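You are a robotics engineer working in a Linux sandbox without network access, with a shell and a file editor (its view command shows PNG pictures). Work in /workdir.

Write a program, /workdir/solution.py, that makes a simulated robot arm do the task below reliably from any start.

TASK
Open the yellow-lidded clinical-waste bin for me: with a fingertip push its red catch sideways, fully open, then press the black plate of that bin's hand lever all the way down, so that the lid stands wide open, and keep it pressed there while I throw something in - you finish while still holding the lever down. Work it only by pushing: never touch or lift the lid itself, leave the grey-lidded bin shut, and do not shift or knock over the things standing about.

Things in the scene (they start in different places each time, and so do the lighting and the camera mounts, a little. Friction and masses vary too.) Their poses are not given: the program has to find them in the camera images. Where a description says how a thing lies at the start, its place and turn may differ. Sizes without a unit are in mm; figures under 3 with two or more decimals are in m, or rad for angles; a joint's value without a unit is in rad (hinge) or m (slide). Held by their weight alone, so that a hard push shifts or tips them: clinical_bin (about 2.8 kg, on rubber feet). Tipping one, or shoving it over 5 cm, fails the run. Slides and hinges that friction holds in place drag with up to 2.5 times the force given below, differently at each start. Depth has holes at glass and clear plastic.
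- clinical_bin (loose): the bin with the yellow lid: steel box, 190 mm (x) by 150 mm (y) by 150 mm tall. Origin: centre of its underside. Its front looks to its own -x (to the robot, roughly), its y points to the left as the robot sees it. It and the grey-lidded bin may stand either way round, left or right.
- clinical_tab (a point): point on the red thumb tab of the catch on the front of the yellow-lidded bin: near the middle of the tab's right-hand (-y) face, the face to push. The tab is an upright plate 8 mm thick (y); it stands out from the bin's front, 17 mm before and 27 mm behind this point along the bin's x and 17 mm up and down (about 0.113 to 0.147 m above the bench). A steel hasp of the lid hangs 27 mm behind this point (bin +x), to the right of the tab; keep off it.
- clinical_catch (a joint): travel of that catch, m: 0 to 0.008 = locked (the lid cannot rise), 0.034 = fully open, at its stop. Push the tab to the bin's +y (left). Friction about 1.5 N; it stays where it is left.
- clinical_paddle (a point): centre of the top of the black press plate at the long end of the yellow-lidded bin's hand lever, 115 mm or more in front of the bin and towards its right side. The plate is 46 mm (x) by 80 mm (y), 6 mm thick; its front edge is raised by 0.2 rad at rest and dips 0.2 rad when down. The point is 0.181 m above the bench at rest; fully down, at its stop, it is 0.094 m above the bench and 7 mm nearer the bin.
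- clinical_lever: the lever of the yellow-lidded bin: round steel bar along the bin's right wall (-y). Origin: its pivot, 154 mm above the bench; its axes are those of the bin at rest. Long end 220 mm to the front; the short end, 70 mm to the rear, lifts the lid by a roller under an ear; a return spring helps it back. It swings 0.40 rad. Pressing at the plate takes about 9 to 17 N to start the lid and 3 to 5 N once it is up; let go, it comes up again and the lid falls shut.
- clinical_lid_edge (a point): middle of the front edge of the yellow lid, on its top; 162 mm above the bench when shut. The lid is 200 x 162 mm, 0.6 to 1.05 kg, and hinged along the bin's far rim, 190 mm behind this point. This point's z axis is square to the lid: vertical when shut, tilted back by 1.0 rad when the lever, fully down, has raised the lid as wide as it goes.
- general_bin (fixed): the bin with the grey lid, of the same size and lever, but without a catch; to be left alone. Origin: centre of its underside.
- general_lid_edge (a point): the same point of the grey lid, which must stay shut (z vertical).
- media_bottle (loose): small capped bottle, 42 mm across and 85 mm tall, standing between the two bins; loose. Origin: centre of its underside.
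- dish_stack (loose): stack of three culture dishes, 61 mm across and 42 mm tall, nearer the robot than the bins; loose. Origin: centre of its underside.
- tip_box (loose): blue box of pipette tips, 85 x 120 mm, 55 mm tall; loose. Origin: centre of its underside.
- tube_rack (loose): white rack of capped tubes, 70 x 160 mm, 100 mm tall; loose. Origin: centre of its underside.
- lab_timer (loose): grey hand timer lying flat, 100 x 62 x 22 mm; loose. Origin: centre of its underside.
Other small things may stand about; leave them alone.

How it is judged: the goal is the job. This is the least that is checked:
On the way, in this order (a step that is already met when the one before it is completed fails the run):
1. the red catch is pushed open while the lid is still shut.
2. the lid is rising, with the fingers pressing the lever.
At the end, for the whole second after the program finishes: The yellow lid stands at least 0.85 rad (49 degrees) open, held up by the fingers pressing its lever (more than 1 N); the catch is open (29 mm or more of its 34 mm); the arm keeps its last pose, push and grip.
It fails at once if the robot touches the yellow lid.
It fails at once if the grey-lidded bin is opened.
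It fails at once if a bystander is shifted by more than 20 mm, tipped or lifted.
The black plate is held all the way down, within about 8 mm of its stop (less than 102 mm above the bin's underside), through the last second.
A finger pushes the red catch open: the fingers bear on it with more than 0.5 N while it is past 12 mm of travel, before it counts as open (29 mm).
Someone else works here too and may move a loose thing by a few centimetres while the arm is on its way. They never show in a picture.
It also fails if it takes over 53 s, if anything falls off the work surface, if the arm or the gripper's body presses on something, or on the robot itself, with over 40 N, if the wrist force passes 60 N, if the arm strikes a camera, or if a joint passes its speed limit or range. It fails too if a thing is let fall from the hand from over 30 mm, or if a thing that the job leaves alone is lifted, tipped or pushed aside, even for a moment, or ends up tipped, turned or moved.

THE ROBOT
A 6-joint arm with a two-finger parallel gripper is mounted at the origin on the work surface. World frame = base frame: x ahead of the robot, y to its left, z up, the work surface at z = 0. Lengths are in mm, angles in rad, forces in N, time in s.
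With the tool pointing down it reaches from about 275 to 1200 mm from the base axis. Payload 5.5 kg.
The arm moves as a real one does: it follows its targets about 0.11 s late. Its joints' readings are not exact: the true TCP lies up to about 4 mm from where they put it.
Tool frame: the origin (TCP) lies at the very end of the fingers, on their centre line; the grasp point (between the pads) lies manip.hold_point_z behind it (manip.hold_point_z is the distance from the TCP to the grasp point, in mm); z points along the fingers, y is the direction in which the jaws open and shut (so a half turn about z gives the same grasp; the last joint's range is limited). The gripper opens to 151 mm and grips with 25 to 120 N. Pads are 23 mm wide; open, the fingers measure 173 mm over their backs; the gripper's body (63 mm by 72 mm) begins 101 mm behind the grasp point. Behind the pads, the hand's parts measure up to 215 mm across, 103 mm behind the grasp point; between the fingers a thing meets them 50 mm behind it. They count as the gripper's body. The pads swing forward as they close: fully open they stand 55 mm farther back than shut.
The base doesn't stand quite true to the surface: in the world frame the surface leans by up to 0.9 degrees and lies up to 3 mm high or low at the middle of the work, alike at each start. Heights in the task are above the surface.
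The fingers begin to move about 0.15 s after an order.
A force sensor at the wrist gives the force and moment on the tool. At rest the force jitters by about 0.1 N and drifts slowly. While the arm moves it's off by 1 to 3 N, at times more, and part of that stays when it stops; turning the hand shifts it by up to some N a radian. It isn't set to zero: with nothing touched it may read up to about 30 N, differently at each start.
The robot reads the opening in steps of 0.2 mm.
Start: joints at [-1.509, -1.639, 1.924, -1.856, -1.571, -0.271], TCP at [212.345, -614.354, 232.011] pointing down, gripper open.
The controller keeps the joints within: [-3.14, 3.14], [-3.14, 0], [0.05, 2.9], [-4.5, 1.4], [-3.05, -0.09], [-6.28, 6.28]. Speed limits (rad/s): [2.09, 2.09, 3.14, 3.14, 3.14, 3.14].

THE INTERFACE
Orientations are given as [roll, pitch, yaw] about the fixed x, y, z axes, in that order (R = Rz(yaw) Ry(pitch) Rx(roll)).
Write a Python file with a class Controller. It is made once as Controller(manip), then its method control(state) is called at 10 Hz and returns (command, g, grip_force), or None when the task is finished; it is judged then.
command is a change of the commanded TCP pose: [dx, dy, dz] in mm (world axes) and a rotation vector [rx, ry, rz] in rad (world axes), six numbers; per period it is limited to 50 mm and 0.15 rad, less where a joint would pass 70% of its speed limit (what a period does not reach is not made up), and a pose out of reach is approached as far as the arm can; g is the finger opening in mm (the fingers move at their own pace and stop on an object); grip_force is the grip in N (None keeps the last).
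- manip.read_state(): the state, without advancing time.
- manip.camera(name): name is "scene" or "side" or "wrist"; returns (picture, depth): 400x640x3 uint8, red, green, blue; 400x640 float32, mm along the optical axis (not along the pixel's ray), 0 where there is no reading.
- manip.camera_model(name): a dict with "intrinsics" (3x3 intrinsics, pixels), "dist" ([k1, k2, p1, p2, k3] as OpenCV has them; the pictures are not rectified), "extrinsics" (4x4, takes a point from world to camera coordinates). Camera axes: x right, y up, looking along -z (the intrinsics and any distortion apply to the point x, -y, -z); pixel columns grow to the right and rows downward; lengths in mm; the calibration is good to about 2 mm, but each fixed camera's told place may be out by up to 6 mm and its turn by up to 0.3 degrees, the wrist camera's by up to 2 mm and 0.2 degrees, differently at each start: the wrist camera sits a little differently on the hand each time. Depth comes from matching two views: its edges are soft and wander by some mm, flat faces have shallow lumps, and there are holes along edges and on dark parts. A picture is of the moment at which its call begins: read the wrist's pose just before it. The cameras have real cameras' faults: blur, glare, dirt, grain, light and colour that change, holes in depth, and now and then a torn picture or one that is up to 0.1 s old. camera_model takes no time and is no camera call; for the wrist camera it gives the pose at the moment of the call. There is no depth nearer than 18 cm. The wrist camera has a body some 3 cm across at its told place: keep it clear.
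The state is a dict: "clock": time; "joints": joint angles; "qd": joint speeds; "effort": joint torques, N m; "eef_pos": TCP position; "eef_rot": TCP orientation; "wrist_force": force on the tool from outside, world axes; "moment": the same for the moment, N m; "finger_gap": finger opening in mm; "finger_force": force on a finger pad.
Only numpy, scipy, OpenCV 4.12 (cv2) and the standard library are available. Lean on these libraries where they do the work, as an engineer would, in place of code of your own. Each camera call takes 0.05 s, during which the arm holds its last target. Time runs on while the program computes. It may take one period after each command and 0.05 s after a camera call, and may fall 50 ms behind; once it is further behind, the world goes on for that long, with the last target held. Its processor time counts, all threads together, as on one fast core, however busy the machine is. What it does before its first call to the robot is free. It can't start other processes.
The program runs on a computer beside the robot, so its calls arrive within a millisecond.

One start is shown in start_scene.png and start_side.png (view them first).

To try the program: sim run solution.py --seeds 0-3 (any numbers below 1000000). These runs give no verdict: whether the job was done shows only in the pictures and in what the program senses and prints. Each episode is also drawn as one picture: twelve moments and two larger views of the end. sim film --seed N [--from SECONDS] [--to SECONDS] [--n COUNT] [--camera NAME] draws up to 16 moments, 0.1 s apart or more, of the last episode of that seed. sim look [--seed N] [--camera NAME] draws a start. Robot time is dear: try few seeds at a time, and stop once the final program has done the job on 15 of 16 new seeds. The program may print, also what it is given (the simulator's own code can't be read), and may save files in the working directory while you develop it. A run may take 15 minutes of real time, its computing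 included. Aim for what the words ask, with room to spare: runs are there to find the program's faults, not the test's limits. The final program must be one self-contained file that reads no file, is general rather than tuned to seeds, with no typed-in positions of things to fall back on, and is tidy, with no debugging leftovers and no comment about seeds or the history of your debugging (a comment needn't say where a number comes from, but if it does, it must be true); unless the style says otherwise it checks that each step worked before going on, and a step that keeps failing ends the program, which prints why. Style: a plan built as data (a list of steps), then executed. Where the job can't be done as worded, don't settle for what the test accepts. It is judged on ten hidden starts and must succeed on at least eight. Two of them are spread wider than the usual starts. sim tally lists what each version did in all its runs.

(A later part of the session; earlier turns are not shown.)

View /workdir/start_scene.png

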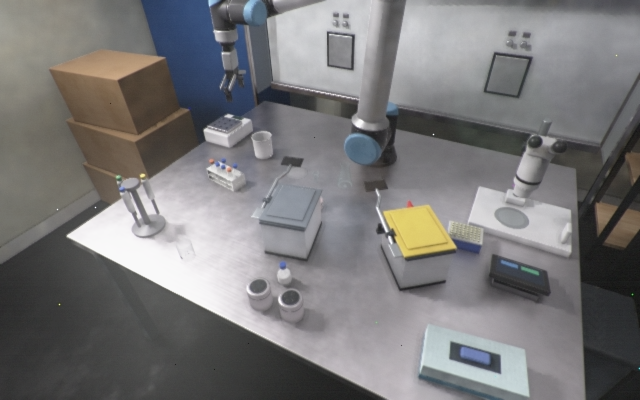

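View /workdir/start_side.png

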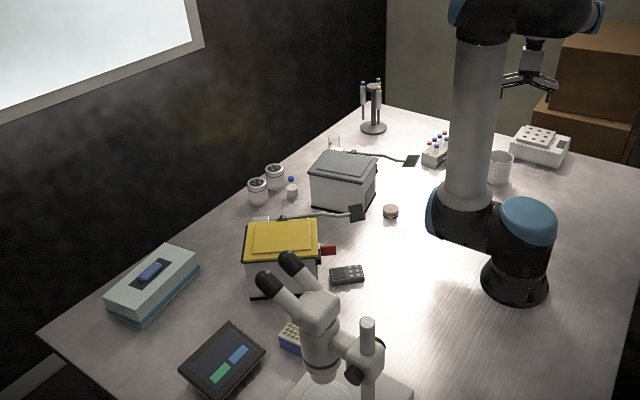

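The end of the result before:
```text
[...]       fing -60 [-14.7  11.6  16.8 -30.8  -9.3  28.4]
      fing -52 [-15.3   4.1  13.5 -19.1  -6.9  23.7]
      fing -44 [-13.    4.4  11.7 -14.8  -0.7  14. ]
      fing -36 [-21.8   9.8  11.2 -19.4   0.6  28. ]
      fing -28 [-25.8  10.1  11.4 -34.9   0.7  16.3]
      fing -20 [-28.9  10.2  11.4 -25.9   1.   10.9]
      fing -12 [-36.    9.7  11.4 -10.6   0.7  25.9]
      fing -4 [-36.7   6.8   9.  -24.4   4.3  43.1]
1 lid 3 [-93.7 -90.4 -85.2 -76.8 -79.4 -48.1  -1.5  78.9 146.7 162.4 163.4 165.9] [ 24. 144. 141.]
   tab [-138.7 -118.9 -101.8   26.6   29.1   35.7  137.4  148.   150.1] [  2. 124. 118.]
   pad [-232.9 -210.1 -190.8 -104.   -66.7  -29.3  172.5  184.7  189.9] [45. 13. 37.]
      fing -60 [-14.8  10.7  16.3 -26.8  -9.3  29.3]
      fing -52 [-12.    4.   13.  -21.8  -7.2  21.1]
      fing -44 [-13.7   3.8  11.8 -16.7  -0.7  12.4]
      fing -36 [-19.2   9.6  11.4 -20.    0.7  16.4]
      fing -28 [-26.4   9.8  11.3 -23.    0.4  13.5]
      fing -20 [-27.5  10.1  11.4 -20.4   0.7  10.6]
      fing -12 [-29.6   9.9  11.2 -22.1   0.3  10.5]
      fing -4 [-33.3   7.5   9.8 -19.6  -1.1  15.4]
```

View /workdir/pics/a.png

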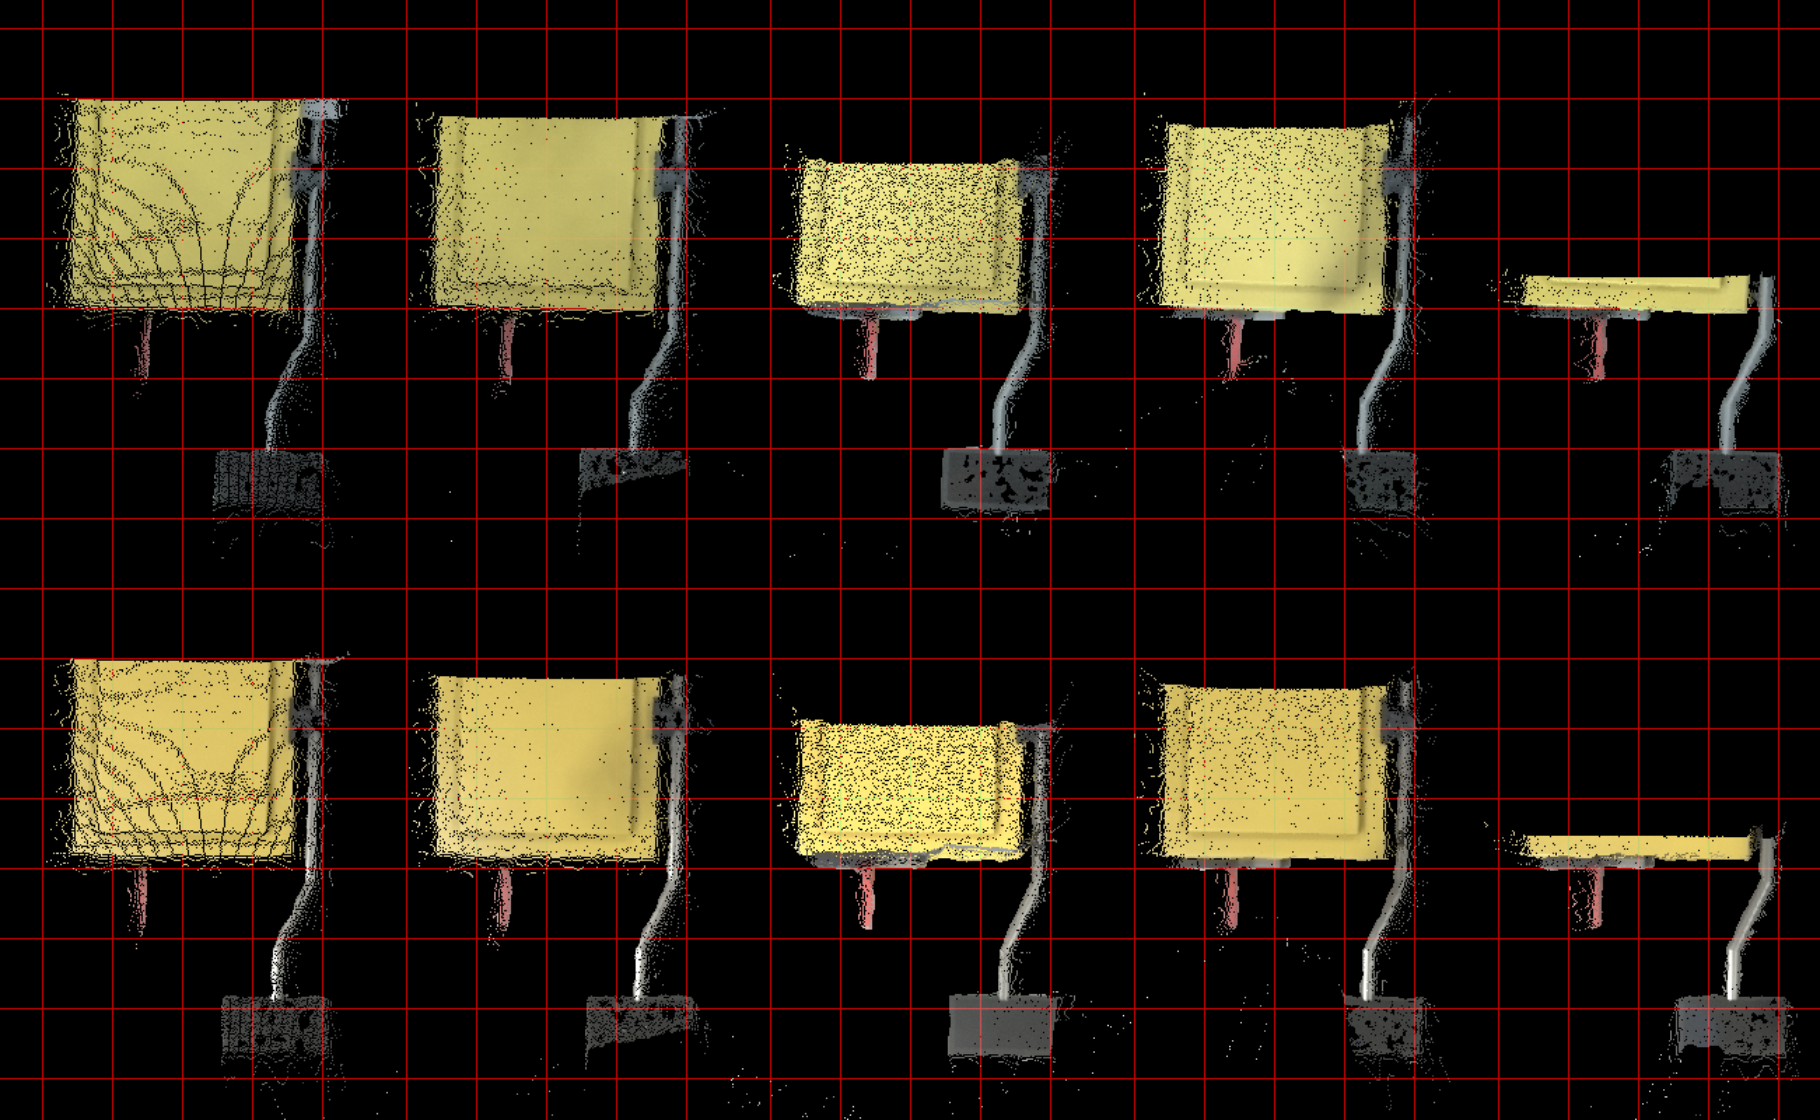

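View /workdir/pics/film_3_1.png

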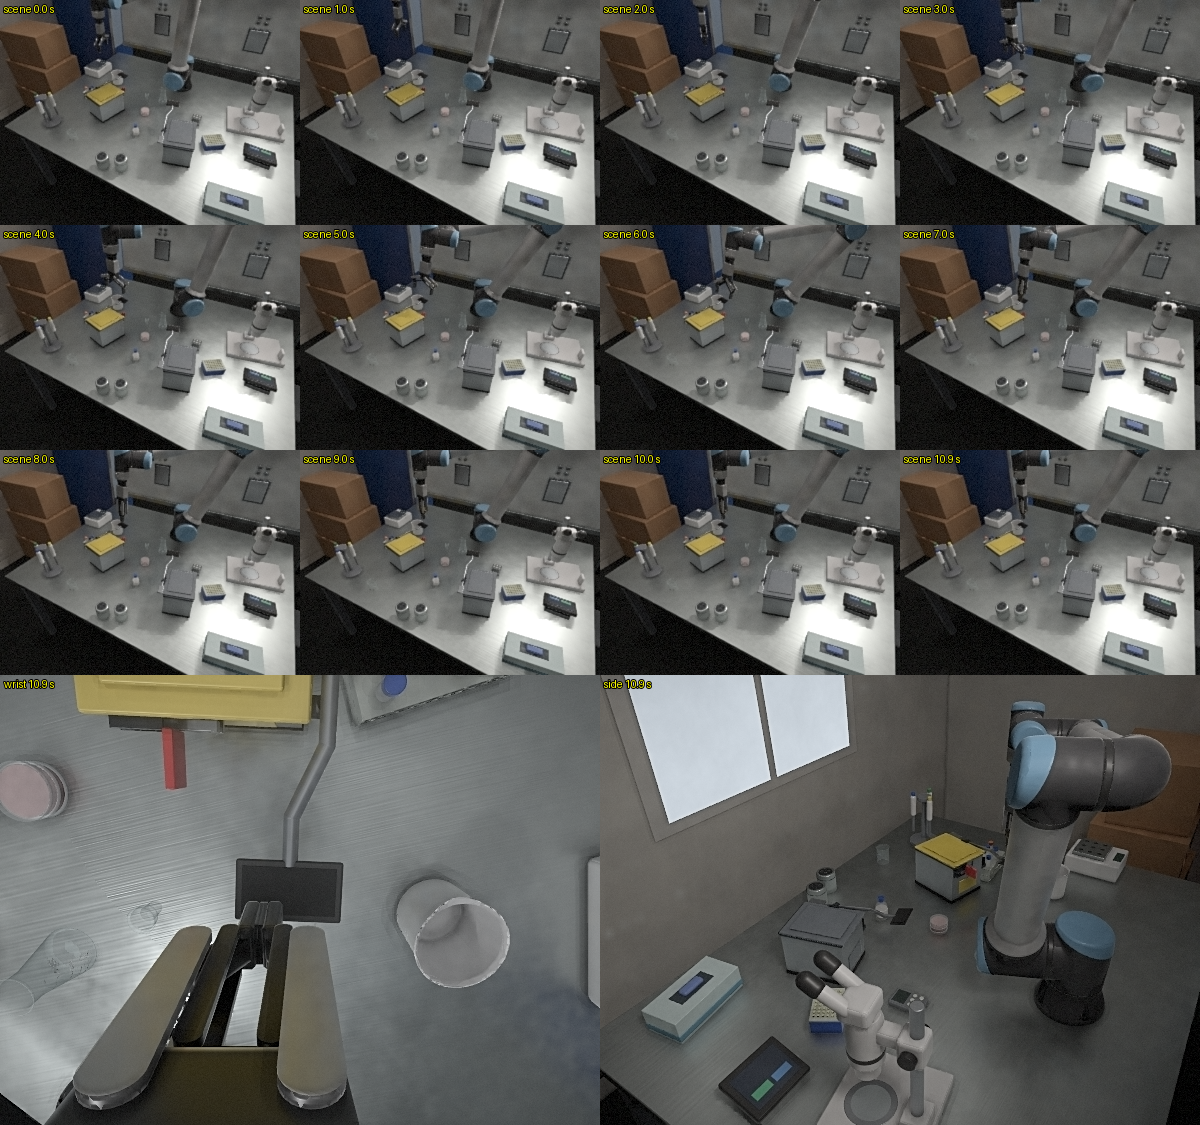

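```bash
cd /workdir; cat > solution.py <<'E'
"""Open the yellow-lidded bin: push its catch open, then press its lever down and hold it.

The job is the list PLAN at the end of this file. Each step is a generator that yields one
arm command per period and raises StepFailed if its check does not hold; the hand then
withdraws and the plan resumes at the step named for that case.

Lengths are in mm, angles in rad, forces in N. The "bin frame" has the bin's axes and its
origin on the bench under the middle of the lid's front edge.
"""
from collections import Counter, namedtuple
from dataclasses import dataclass

import cv2
import numpy as np
from scipy.optimize import least_squares
from scipy.spatial.transform import Rotation

PERIOD = 0.1
TIME_LIMIT = 50.0
MAX_TRIES = 3
GRIP = 60.0
STILL = np.zeros(6)

# The bin.
LID_LENGTH, LID_WIDTH, LID_TOP = 200.0, 162.0, 162.0
LID_OPEN_ANGLE = 0.88
TAB_TOP, TAB_THICKNESS = 147.0, 8.0
CATCH_TRAVEL, CATCH_LOCKED_PLAY = 34.0, 8.0
PLATE_SIZE = np.array([46.0, 80.0])
PLATE_TOP, PLATE_SLOPE = 181.0, 0.2
PIVOT_HEIGHT, LEVER_LENGTH, LEVER_SWING = 154.0, 220.0, 0.40

# The hand, shut, and where it works (bin frame).
FINGER_HALF_WIDTH = 11.0
TRAVEL_HEIGHT = 300.0
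CLEAR_HEIGHT = 230.0
SURVEY_POINT = np.array([-70.0, 55.0, 260.0])
CATCH_TILT = 0.15                      # leans the hand away from the lid
TAB_APPROACH = [(-52.0, 195.0), (-45.0, 155.0), (-36.0, 124.0)]     # (x, z) of the fingertip
TAB_GAP = 9.0
PLATE_VIEW_OFFSET = np.array([-32.0, 0.0, 32.0])

# Forces.
BUMP_FORCE = 8.0
CATCH_MAX_FORCE = 11.0
LEVER_MAX_FORCE = 23.0
STOP_RISE = 3.5                        # rise over the running force that marks an end stop


class StepFailed(Exception):
    """A step's check did not hold."""


def require(condition, why):
    if not condition:
        raise StepFailed(why)


# ------------------------------------------------------------------ perception

@dataclass
class BinFrame:
    origin: np.ndarray
    yaw: float

    @property
    def axes(self):
        return Rotation.from_euler("z", self.yaw).as_matrix()

    def to_world(self, point):
        return self.origin + self.axes @ np.asarray(point, float)

    def to_local(self, points):
        return (points - self.origin) @ self.axes

    def hand(self, tilt=0.0):
        """Hand pointing down, camera towards the bin, its top leaning back by `tilt`."""
        return Rotation.from_euler("xyz", [np.pi, -tilt, self.yaw])


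class Camera:
    def __init__(self, manip, name):
        self.manip, self.name = manip, name
        model = manip.camera_model(name)
        pixels = np.dstack(np.meshgrid(np.arange(640.0), np.arange(400.0)))
        xy = cv2.undistortPoints(pixels.reshape(-1, 1, 2), model["intrinsics"], model["dist"])
        self.rays = (np.c_[xy[:, 0], np.ones(len(xy))] * [1, -1, -1]).astype(np.float32)

    def view(self):
        pose = np.linalg.inv(self.manip.camera_model(self.name)["extrinsics"]).astype(np.float32)
        picture, depth = self.manip.camera(self.name)
        rays = (self.rays @ pose[:3, :3].T).reshape(*depth.shape, 3)
        return View(picture, depth, pose[:3, 3], rays)


class View:
    """One picture, with each pixel's world ray and world point."""

    def __init__(self, picture, depth, eye, rays):
        self.eye, self.rays = eye, rays
        self.valid = depth > 0
        self.points = eye + rays * depth[..., None]
        self.height = self.points[..., 2]
        self.hue, self.saturation, self.value = cv2.split(
            cv2.cvtColor(cv2.blur(picture, (3, 3)), cv2.COLOR_RGB2HSV))

    def yellow(self):
        return (self.hue > 15) & (self.hue < 40) & (self.saturation > 75) & (self.value > 30)

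    def red(self):
        return ((self.hue < 10) | (self.hue > 168)) & (self.saturation > 70) & (self.value > 25)

    def on_level(self, index, height):
        """Where the rays of the indexed pixels meet a level plane."""
        rays = self.rays[index]
        return self.eye + rays * ((height - self.eye[2]) / rays[:, 2:])


def largest_blob(mask, min_pixels, what):
    count, labels, stats, _ = cv2.connectedComponentsWithStats(mask.astype(np.uint8))
    areas = stats[1:, cv2.CC_STAT_AREA]
    require(count > 1 and areas.max() >= min_pixels, f"{what} is not in view")
    return labels == 1 + areas.argmax()


def morph(mask, operation, size):
    kernel = np.ones((size, size), np.uint8)
    return cv2.morphologyEx(mask.astype(np.uint8), operation, kernel) > 0


def wrap(angle, period):
    return (angle + period / 2) % period - period / 2


def find_lid_from_afar(view):
    """Rough bin frame from a fixed camera that sees the whole lid."""
    at_lid_height = view.valid & (np.abs(view.height - LID_TOP) < 25)
    lid = largest_blob(morph(view.yellow() & at_lid_height, cv2.MORPH_CLOSE, 3), 400, "the yellow lid")
    top = np.median(view.height[lid & at_lid_height])
    outline = view.on_level(morph(lid, cv2.MORPH_OPEN, 5), top)[:, :2]
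    require(len(outline) > 300, "too little of the yellow lid shows")
    centre, size, degrees = cv2.minAreaRect(outline.astype(np.float32))
    require(abs(max(size) - LID_LENGTH) < 30 and abs(min(size) - LID_WIDTH) < 25,
            "the yellow patch is not the size of the lid")
    long_axis = np.radians(degrees) + (np.pi / 2 if size[1] > size[0] else 0.0)
    bearing = np.arctan2(centre[1], centre[0]) / 2
    yaw = bearing + wrap(long_axis - bearing, np.pi)
    middle = BinFrame(np.array([*centre, top - LID_TOP]), yaw)
    return BinFrame(middle.to_world([-LID_LENGTH / 2, 0, 0]), yaw)


def find_lid(view, guess):
    """Exact bin frame from the lid's front and side edges in a wrist picture."""
    at_lid_height = view.valid & (np.abs(view.height - guess.origin[2] - LID_TOP) < 20)
    lid = morph(view.yellow() & (at_lid_height | ~view.valid), cv2.MORPH_OPEN, 5)
    lid = largest_blob(lid, 3000, "the yellow lid")
    require((lid & at_lid_height).sum() > 1000, "no depth on the lid")
    top = np.percentile(view.height[lid & at_lid_height], 20)

    contours, _ = cv2.findContours(lid.astype(np.uint8), cv2.RETR_EXTERNAL, cv2.CHAIN_APPROX_NONE)
    cols, rows = max(contours, key=len)[:, 0].T
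    inside = (rows > 2) & (cols > 2) & (rows < lid.shape[0] - 3) & (cols < lid.shape[1] - 3)
    edge = view.on_level((rows[inside], cols[inside]), top)

    def frame(p):
        return BinFrame(np.array([p[0], p[1], top - LID_TOP]), p[2])

    def misfit(p):
        x, y, _ = frame(p).to_local(edge).T
        return np.max([-x, x - LID_LENGTH, np.abs(y) - LID_WIDTH / 2], axis=0)

    degrees = cv2.minAreaRect(edge[:, :2].astype(np.float32))[2]
    rough = BinFrame(guess.origin, guess.yaw + wrap(np.radians(degrees) - guess.yaw, np.pi / 2))
    low, high = np.percentile(rough.to_local(edge), [2, 98], axis=0)
    start = rough.to_world([low[0], (low[1] + high[1]) / 2, 0])
    fit = least_squares(misfit, [start[0], start[1], rough.yaw], loss="cauchy", x_scale=[1, 1, 0.01])

    x, y, _ = frame(fit.x).to_local(edge[np.abs(fit.fun) < 3]).T
    on_front, on_side = (x < 3).sum(), ((x > 5) & (np.abs(y) > LID_WIDTH / 2 - 3)).sum()
    require(on_front > 70 and on_side > 25 and len(x) > 0.5 * len(edge),
            "the lid's outline does not fit")
    return frame(fit.x)


def find_tab(view, frame):
    """The y (bin frame) of the face of the red tab that is to be pushed."""
    x, y, z = frame.to_local(view.points[view.red() & view.valid]).T
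    on_tab = (x > -55) & (x < -12) & (np.abs(y) < LID_WIDTH / 2) & (np.abs(z - TAB_TOP) < 8)
    require(on_tab.sum() > 30, "the red tab is not in view")
    return np.median(y[on_tab]) - TAB_THICKNESS / 2


def find_plate(view, frame):
    """Centre of the top of the raised black plate (bin frame)."""
    level = frame.origin[2] + PLATE_TOP
    raised = view.valid & (np.abs(view.height - level) < 13)
    pixels_per_mm = 1 / np.linalg.norm(np.diff(view.on_level(np.s_[200, 320:322], level), axis=0))
    x, y, _ = frame.to_local(view.on_level(raised, level)).T
    raised[raised] = (x > -200) & (x < -50) & (y > -160) & (y < 40)
    dark = view.value < 1.5 * np.median(view.value[raised]) + 8 if raised.any() else raised
    gaps = morph(raised, cv2.MORPH_CLOSE, 25) & ~view.valid & dark
    solid = morph(morph(raised | gaps, cv2.MORPH_CLOSE, 5), cv2.MORPH_OPEN, int(20 * pixels_per_mm) | 1)
    plate = largest_blob(solid, 1000, "the black plate")

    outline = frame.to_local(view.on_level(plate, level))[:, :2]
    low, high = np.percentile(outline, [0.5, 99.5], axis=0)
    require(np.all(np.abs(high - low - PLATE_SIZE) < 10), "the black plate is not wholly in view")
    centre = (low + high) / 2
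    x, _, z = frame.to_local(view.points[plate & raised]).T
    return np.array([*centre, np.median(z + np.tan(PLATE_SLOPE) * (x - centre[0]))])


def find_lid_angle(view, frame):
    """How far the lid stands open, from the plane of its raised part."""
    points = frame.to_local(view.points[view.yellow() & view.valid])
    x, y, z = points.T
    points = points[(x > -20) & (x < LID_LENGTH + 30) & (np.abs(y) < LID_WIDTH / 2 - 15)
                    & (z > LID_TOP + 20) & (z < LID_TOP + LID_LENGTH)]
    require(len(points) > 150, "no raised lid is in view")
    dx, dz = cv2.fitLine(points[:, [0, 2]].astype(np.float32), cv2.DIST_HUBER, 0, 0.01, 0.01)[:2, 0]
    return np.arctan2(abs(dz), abs(dx))


# ------------------------------------------------------------------ motion

class Arm:
    """Keeps the commanded pose and turns goals into one command per period."""

    def __init__(self):
        self.state = self.position = self.rotation = None

    def update(self, state):
        self.state = state
        if self.position is None:
            self.resync()

    def resync(self):
        self.position = self.tcp
        self.rotation = Rotation.from_euler("xyz", self.state["eef_rot"])

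    @property
    def tcp(self):
        return np.array(self.state["eef_pos"])

    @property
    def force(self):
        return np.array(self.state["wrist_force"])

    def command(self, position, rotation=None):
        rotation = self.rotation if rotation is None else rotation
        change = np.r_[position - self.position, (rotation * self.rotation.inv()).as_rotvec()]
        self.position, self.rotation = position, rotation
        return change

    def wait(self, periods):
        """Hold still; returns the mean force."""
        forces = []
        for _ in range(periods):
            yield STILL
            forces.append(self.force)
        return np.mean(forces, axis=0)

    def glide(self, goal, rotation=None, speed=200.0, max_force=np.inf):
        """Straight move with a soft start and end."""
        start, start_rotation, unloaded = self.position, self.rotation, self.force
        turn = np.zeros(3) if rotation is None else (rotation * start_rotation.inv()).as_rotvec()
        seconds = max(np.linalg.norm(goal - start) / speed, np.linalg.norm(turn) / 0.6)
        for t in np.linspace(0, 1, int(seconds / PERIOD) + 4)[1:]:
            s = t * t * (3 - 2 * t)
            yield self.command(start + s * (goal - start), Rotation.from_rotvec(s * turn) * start_rotation)
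            require(np.linalg.norm(self.force - unloaded) < max_force, "the hand bumped into something")

    def move(self, goal, rotation, speed=200.0, max_force=np.inf):
        """Move through free space, come to rest and check that the goal was reached."""
        for _ in range(2):
            yield from self.glide(goal, rotation, speed, max_force)
            yield from self.wait(3)
            if np.linalg.norm(self.tcp - goal) < 1.5:
                return
            self.resync()
        raise StepFailed("the arm cannot reach its goal")


# ------------------------------------------------------------------ the job

class Job:
    """The plan's steps and what they have learnt about the bin."""

    def __init__(self, manip, arm):
        self.arm = arm
        self.wrist = Camera(manip, "wrist")
        self.fixed = [Camera(manip, "scene"), Camera(manip, "side")]
        self.frame = self.tab = self.tab_at_start = self.plate = None
        self.unloaded = None

    def measure(self, find, cameras, tries=4):
        """The first result of `find` on fresh pictures that passes its own checks."""
        for attempt in range(tries):
            try:
                return find(cameras[attempt % len(cameras)].view())
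            except StepFailed as failure:
                why = failure
            yield STILL
        raise why

    def look_at_catch(self):
        """Update the bin frame and the tab; returns how far the tab is from where it was."""
        def find(view):
            frame = find_lid(view, self.frame)
            return frame, find_tab(view, frame)

        frame, tab = yield from self.measure(find, [self.wrist])
        before = self.frame.to_world([0, tab if self.tab is None else self.tab, 0])
        self.frame, self.tab = frame, tab
        return np.linalg.norm((frame.to_world([0, tab, 0]) - before)[:2])

    def withdraw(self):
        """Lift the hand straight up, clear of the bin, letting the lever rise slowly."""
        x, y, z = self.arm.position
        if z < CLEAR_HEIGHT:
            yield from self.arm.glide(np.array([x, y, CLEAR_HEIGHT]), speed=90.0)

    def locate_bin(self):
        self.frame = yield from self.measure(find_lid_from_afar, self.fixed)

    def survey(self):
        """Go over the bin's front and measure the lid, the tab and the plate."""
        arm = self.arm
        goal = self.frame.to_world(SURVEY_POINT)
        if np.linalg.norm(goal - arm.position) > TRAVEL_HEIGHT:
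            yield from arm.glide(np.r_[arm.position[:2], TRAVEL_HEIGHT])
        for _ in range(MAX_TRIES):
            yield from arm.move(self.frame.to_world(SURVEY_POINT), self.frame.hand(CATCH_TILT), speed=280.0)
            self.frame = yield from self.measure(lambda view: find_lid(view, self.frame), [self.wrist])
            if np.linalg.norm(self.frame.to_world(SURVEY_POINT) - arm.position) < 15:
                break
        require(arm.state["finger_gap"] < 3, "the fingers are not shut")
        yield from self.look_at_catch()
        if self.tab_at_start is None:
            self.tab_at_start = self.tab

    def reach_tab(self):
        """Lower the fingertip beside the tab in stages, looking again before each."""
        for stage, (x, z) in enumerate(TAB_APPROACH):
            if stage > 0:
                shift = yield from self.look_at_catch()
                require(shift < 6, "the bin has been moved")
            point = self.frame.to_world([x, self.tab - TAB_GAP - FINGER_HALF_WIDTH, z])
            yield from self.arm.move(point, self.frame.hand(CATCH_TILT), 90.0, BUMP_FORCE)

    def push_catch(self):
        """Slide the tab to the left until its end stop is felt."""
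        arm, left = self.arm, self.frame.axes[:, 1]
        start = arm.position
        nearest_stop = TAB_GAP + CATCH_TRAVEL - CATCH_LOCKED_PLAY + self.tab_at_start - self.tab
        unloaded = yield from arm.wait(2)
        pushes, travel, stopped = [], 0.0, False
        while not stopped and travel < nearest_stop + CATCH_LOCKED_PLAY + 6:
            travel += 2.0 if travel < nearest_stop else 0.6
            yield arm.command(start + travel * left)
            push = (unloaded - arm.force) @ left
            stopped = push > CATCH_MAX_FORCE or (
                travel > nearest_stop and len(pushes) > 5 and push > np.median(pushes[-10:]) + STOP_RISE)
            pushes.append(push)
        yield from arm.glide(arm.position - 7 * left)
        x, z = TAB_APPROACH[0]
        yield from arm.glide(self.frame.to_world([x, self.frame.to_local(arm.position)[1], z]), speed=120.0)
        require(stopped, "the catch's end stop was not felt")

    def check_catch(self):
        yield from self.arm.move(self.frame.to_world(SURVEY_POINT), self.frame.hand(CATCH_TILT))
        yield from self.look_at_catch()
        opened = self.tab - self.tab_at_start
        require(opened > CATCH_TRAVEL - CATCH_LOCKED_PLAY - 1, f"the catch moved only {opened:.0f} mm")

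    def reach_plate(self):
        """Find the plate, look again from close by, and stop just over its centre."""
        def find(view):
            return find_plate(view, self.frame)

        self.plate = yield from self.measure(find, [self.wrist])
        yield from self.arm.move(self.frame.to_world(self.plate + PLATE_VIEW_OFFSET), self.frame.hand(),
                                 150.0, BUMP_FORCE)
        plate = yield from self.measure(find, [self.wrist])
        require(np.linalg.norm(plate - self.plate) < 8, "the bin has been moved")
        self.plate = plate
        yield from self.arm.move(self.frame.to_world(plate + [0, 0, 12]), self.frame.hand(), 90.0, BUMP_FORCE)

    def lever_point(self, drop):
        """The fingertip's place once it is `drop` below the resting plate, on the plate's arc."""
        rise = PLATE_TOP - PIVOT_HEIGHT
        inward = np.sqrt(LEVER_LENGTH ** 2 - rise ** 2) - np.sqrt(LEVER_LENGTH ** 2 - (rise - drop) ** 2)
        return self.frame.to_world(self.plate + [inward, 0, -drop])

    def press_lever(self):
        """Press the plate down until its end stop is felt."""
        arm = self.arm
        stroke = 2 * LEVER_LENGTH * np.sin(LEVER_SWING / 2)
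        self.unloaded = yield from arm.wait(2)
        drop = self.plate[2] - self.frame.to_local(arm.position)[2]
        pushes, stopped = [], False
        while not stopped:
            near_stop = drop > stroke - 12
            drop += 0.5 if near_stop else 1.2 if drop < 8 else 2.2
            require(drop < stroke + 8, "the lever's end stop was not felt")
            yield arm.command(self.lever_point(drop))
            push = (arm.force - self.unloaded)[2]
            require(push < LEVER_MAX_FORCE, "the lever is blocked")
            stopped = near_stop and push > np.median(pushes[-10:]) + STOP_RISE
            pushes.append(push)

    def check_lid(self):
        yield from self.arm.wait(4)
        push = ((yield from self.arm.wait(3)) - self.unloaded)[2]
        require(push > 3, "the fingers are not pressing the lever")

        def find(view):
            angle = find_lid_angle(view, self.frame)
            require(angle > LID_OPEN_ANGLE, f"the lid is only {angle:.2f} rad open")
            return angle

        angle = yield from self.measure(find, self.fixed)
        print(f"Holding the lever down with {push:.1f} N; the lid stands {angle:.2f} rad open.")


Step = namedtuple("Step", "name action resume_at")

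PLAN = [
    Step("locate the bin", Job.locate_bin, "locate the bin"),
    Step("survey its front", Job.survey, "locate the bin"),
    Step("reach the tab", Job.reach_tab, "survey its front"),
    Step("push the catch", Job.push_catch, "survey its front"),
    Step("check the catch", Job.check_catch, "survey its front"),
    Step("reach the plate", Job.reach_plate, "check the catch"),
    Step("press the lever", Job.press_lever, "check the catch"),
    Step("check the lid", Job.check_lid, "check the catch"),
]


def execute(plan, job):
    """Run the steps in order; a step that fails MAX_TRIES times ends the run."""
    names = [step.name for step in plan]
    failures = Counter()
    index = 0
    while index < len(plan):
        step = plan[index]
        try:
            yield from step.action(job)
            index += 1
        except StepFailed as failure:
            failures[step.name] += 1
            print(f"Step '{step.name}' failed: {failure}.")
            yield from job.withdraw()
            if failures[step.name] >= MAX_TRIES:
                print(f"Giving up: step '{step.name}' failed {MAX_TRIES} times.")
                return
            index = names.index(step.resume_at)


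class Controller:
    def __init__(self, manip):
        self.arm = Arm()
        self.commands = execute(PLAN, Job(manip, self.arm))

    def control(self, state):
        if state["clock"] > TIME_LIMIT:
            print("Giving up: out of time.")
            return None
        self.arm.update(state)
        command = next(self.commands, None)
        return None if command is None else (command, 0.0, GRIP)
E
cat > devtail.py <<'E'

# ---- dev wrapper
import pickle, time as _t
np.set_printoptions(precision=1, suppress=True, linewidth=150)
LOG={'img':[], 'st':[], 'ev':[]}
CUR=['']; CLK=[0]
class _M:
    def __init__(s,m): s.m=m
    def camera_model(s,n): return s.m.camera_model(n)
    def camera(s,n):
        mod=s.m.camera_model(n); r=s.m.camera(n); LOG['img'].append((CUR[0],CLK[0],n,mod,r[0],r[1])); return r
def _wrapf(name):
    f=globals()[name]
    def g(*a):
        try: r=f(*a)
        except StepFailed as e:
            print('  %.1f'%CLK[0],name,'FAIL',e); raise
        LOG['ev'].append((len(LOG['img'])-1,name,(r.origin,r.yaw) if isinstance(r,BinFrame) else r))
        if VERB: print('  %.1f'%CLK[0],name,(r.origin,round(float(r.yaw),3)) if isinstance(r,BinFrame) else np.round(r,2))
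        return r
    globals()[name]=g
VERB=True
for n in ['find_lid_from_afar','find_lid','find_tab','find_plate','find_lid_angle']: _wrapf(n)
def _ws(st):
    def a(job):
        CUR[0]=st.name; LOG['job']=job
        yield from st.action(job)
    return st._replace(action=a)
PLAN=[_ws(s) for s in PLAN]
_C=Controller
class Controller(_C):
    def __init__(s,m): super().__init__(_M(m))
    def control(s,st):
        CLK[0]=st['clock']
        r=super().control(st)
        j=LOG.get('job'); fr=j.frame if j else None
        LOG['st'].append((CUR[0],dict(st),np.array(s.arm.position),None if fr is None else (fr.origin,fr.yaw)))
        if r is None:
            LOG.pop('job',None)
            tag='%d_%d'%tuple(LOG['ev'][0][2][0][:2]) if LOG['ev'] else 'x'
            print('tag',tag)
            pickle.dump(LOG,open('/workdir/data/r_%s.pkl'%tag,'wb'))
        return r
E
cat solution.py devtail.py > dev.py; sim run dev.py --seeds 0-1
```

```text
seed 0: ran (33.62 s, 0.07 s of it while the program computed)
  peaks (forces smoothed over 0.04 s; joint_speed as a share of its limit): {'wrist_N': 19.62, 'joint_speed': 0.47}
  printed:
      0.1 find_lid_from_afar (array([553.5, 100. ,   6.8]), -0.396)
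      4.3 find_lid (array([552.8,  98.5,   2.6]), -0.424)
      4.3 find_lid (array([551.9,  98. ,   2.6]), -0.421)
      4.3 find_tab 27.1
      5.9 find_lid (array([552.2,  98. ,   2.6]), -0.415)
      5.9 find_tab 25.61
      7.0 find_lid (array([551.7,  96.3,   2.6]), -0.419)
      7.0 find_tab 27.48
    Step 'push the catch' failed: the catch's end stop was not felt.
      14.6 find_lid (array([553.8, 106.7,   2.6]), -0.45)
      14.6 find_lid (array([553.8, 107.2,   2.7]), -0.457)
      14.6 find_tab 52.91
      16.0 find_lid (array([554.3, 107.3,   2.7]), -0.455)
      16.0 find_tab 52.24
      17.1 find_lid (array([553.6, 105.7,   2.7]), -0.46)
      17.1 find_tab 53.58
      21.3 find_lid (array([553.6, 107.1,   2.7]), -0.453)
      21.3 find_tab 53.98
      21.3 find_plate [-118.8  -68.3  183.9]
      23.0 find_plate [-119.2  -68.7  183.9]
      32.3 find_lid_angle 1.01
    Holding the lever down with 12.8 N; the lid stands 1.01 rad open.
    tag 553_100
seed 1: ran (24.27 s, 0.07 s of it while the program computed)
  peaks (forces smoothed over 0.04 s; joint_speed as a share of its limit): {'wrist_N': 18.52, 'joint_speed': 0.24}
  printed:
      0.1 find_lid_from_afar (array([ 486.3, -304.7,   -4.2]), -0.261)
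      2.9 find_lid (array([ 473.2, -309.9,    0.8]), -0.251)
      3.6 find_lid (array([ 473.4, -309.4,    0.8]), -0.255)
      3.6 find_lid (array([ 472.9, -311.5,    0.7]), -0.262)
      3.6 find_tab 22.53
      5.2 find_lid (array([ 474. , -309.4,    0.9]), -0.257)
      5.2 find_tab 19.56
      6.2 find_lid (array([ 474.4, -309.2,    1. ]), -0.267)
      6.2 find_tab 18.88
      12.2 find_lid (array([ 473.2, -311. ,    0.7]), -0.266)
      12.2 find_tab 55.41
      12.2 find_plate [-119.6  -67.9  184.2]
      13.9 find_plate [-119.4  -66.8  184.3]
      22.9 find_lid_angle 1.0
    Holding the lever down with 10.1 N; the lid stands 1.00 rad open.
    tag 486_-304
seed 0 drawn, picture: /workdir/pics/film_5_0.png
seed 1 drawn, picture: /workdir/pics/film_5_1.png
2 run
```

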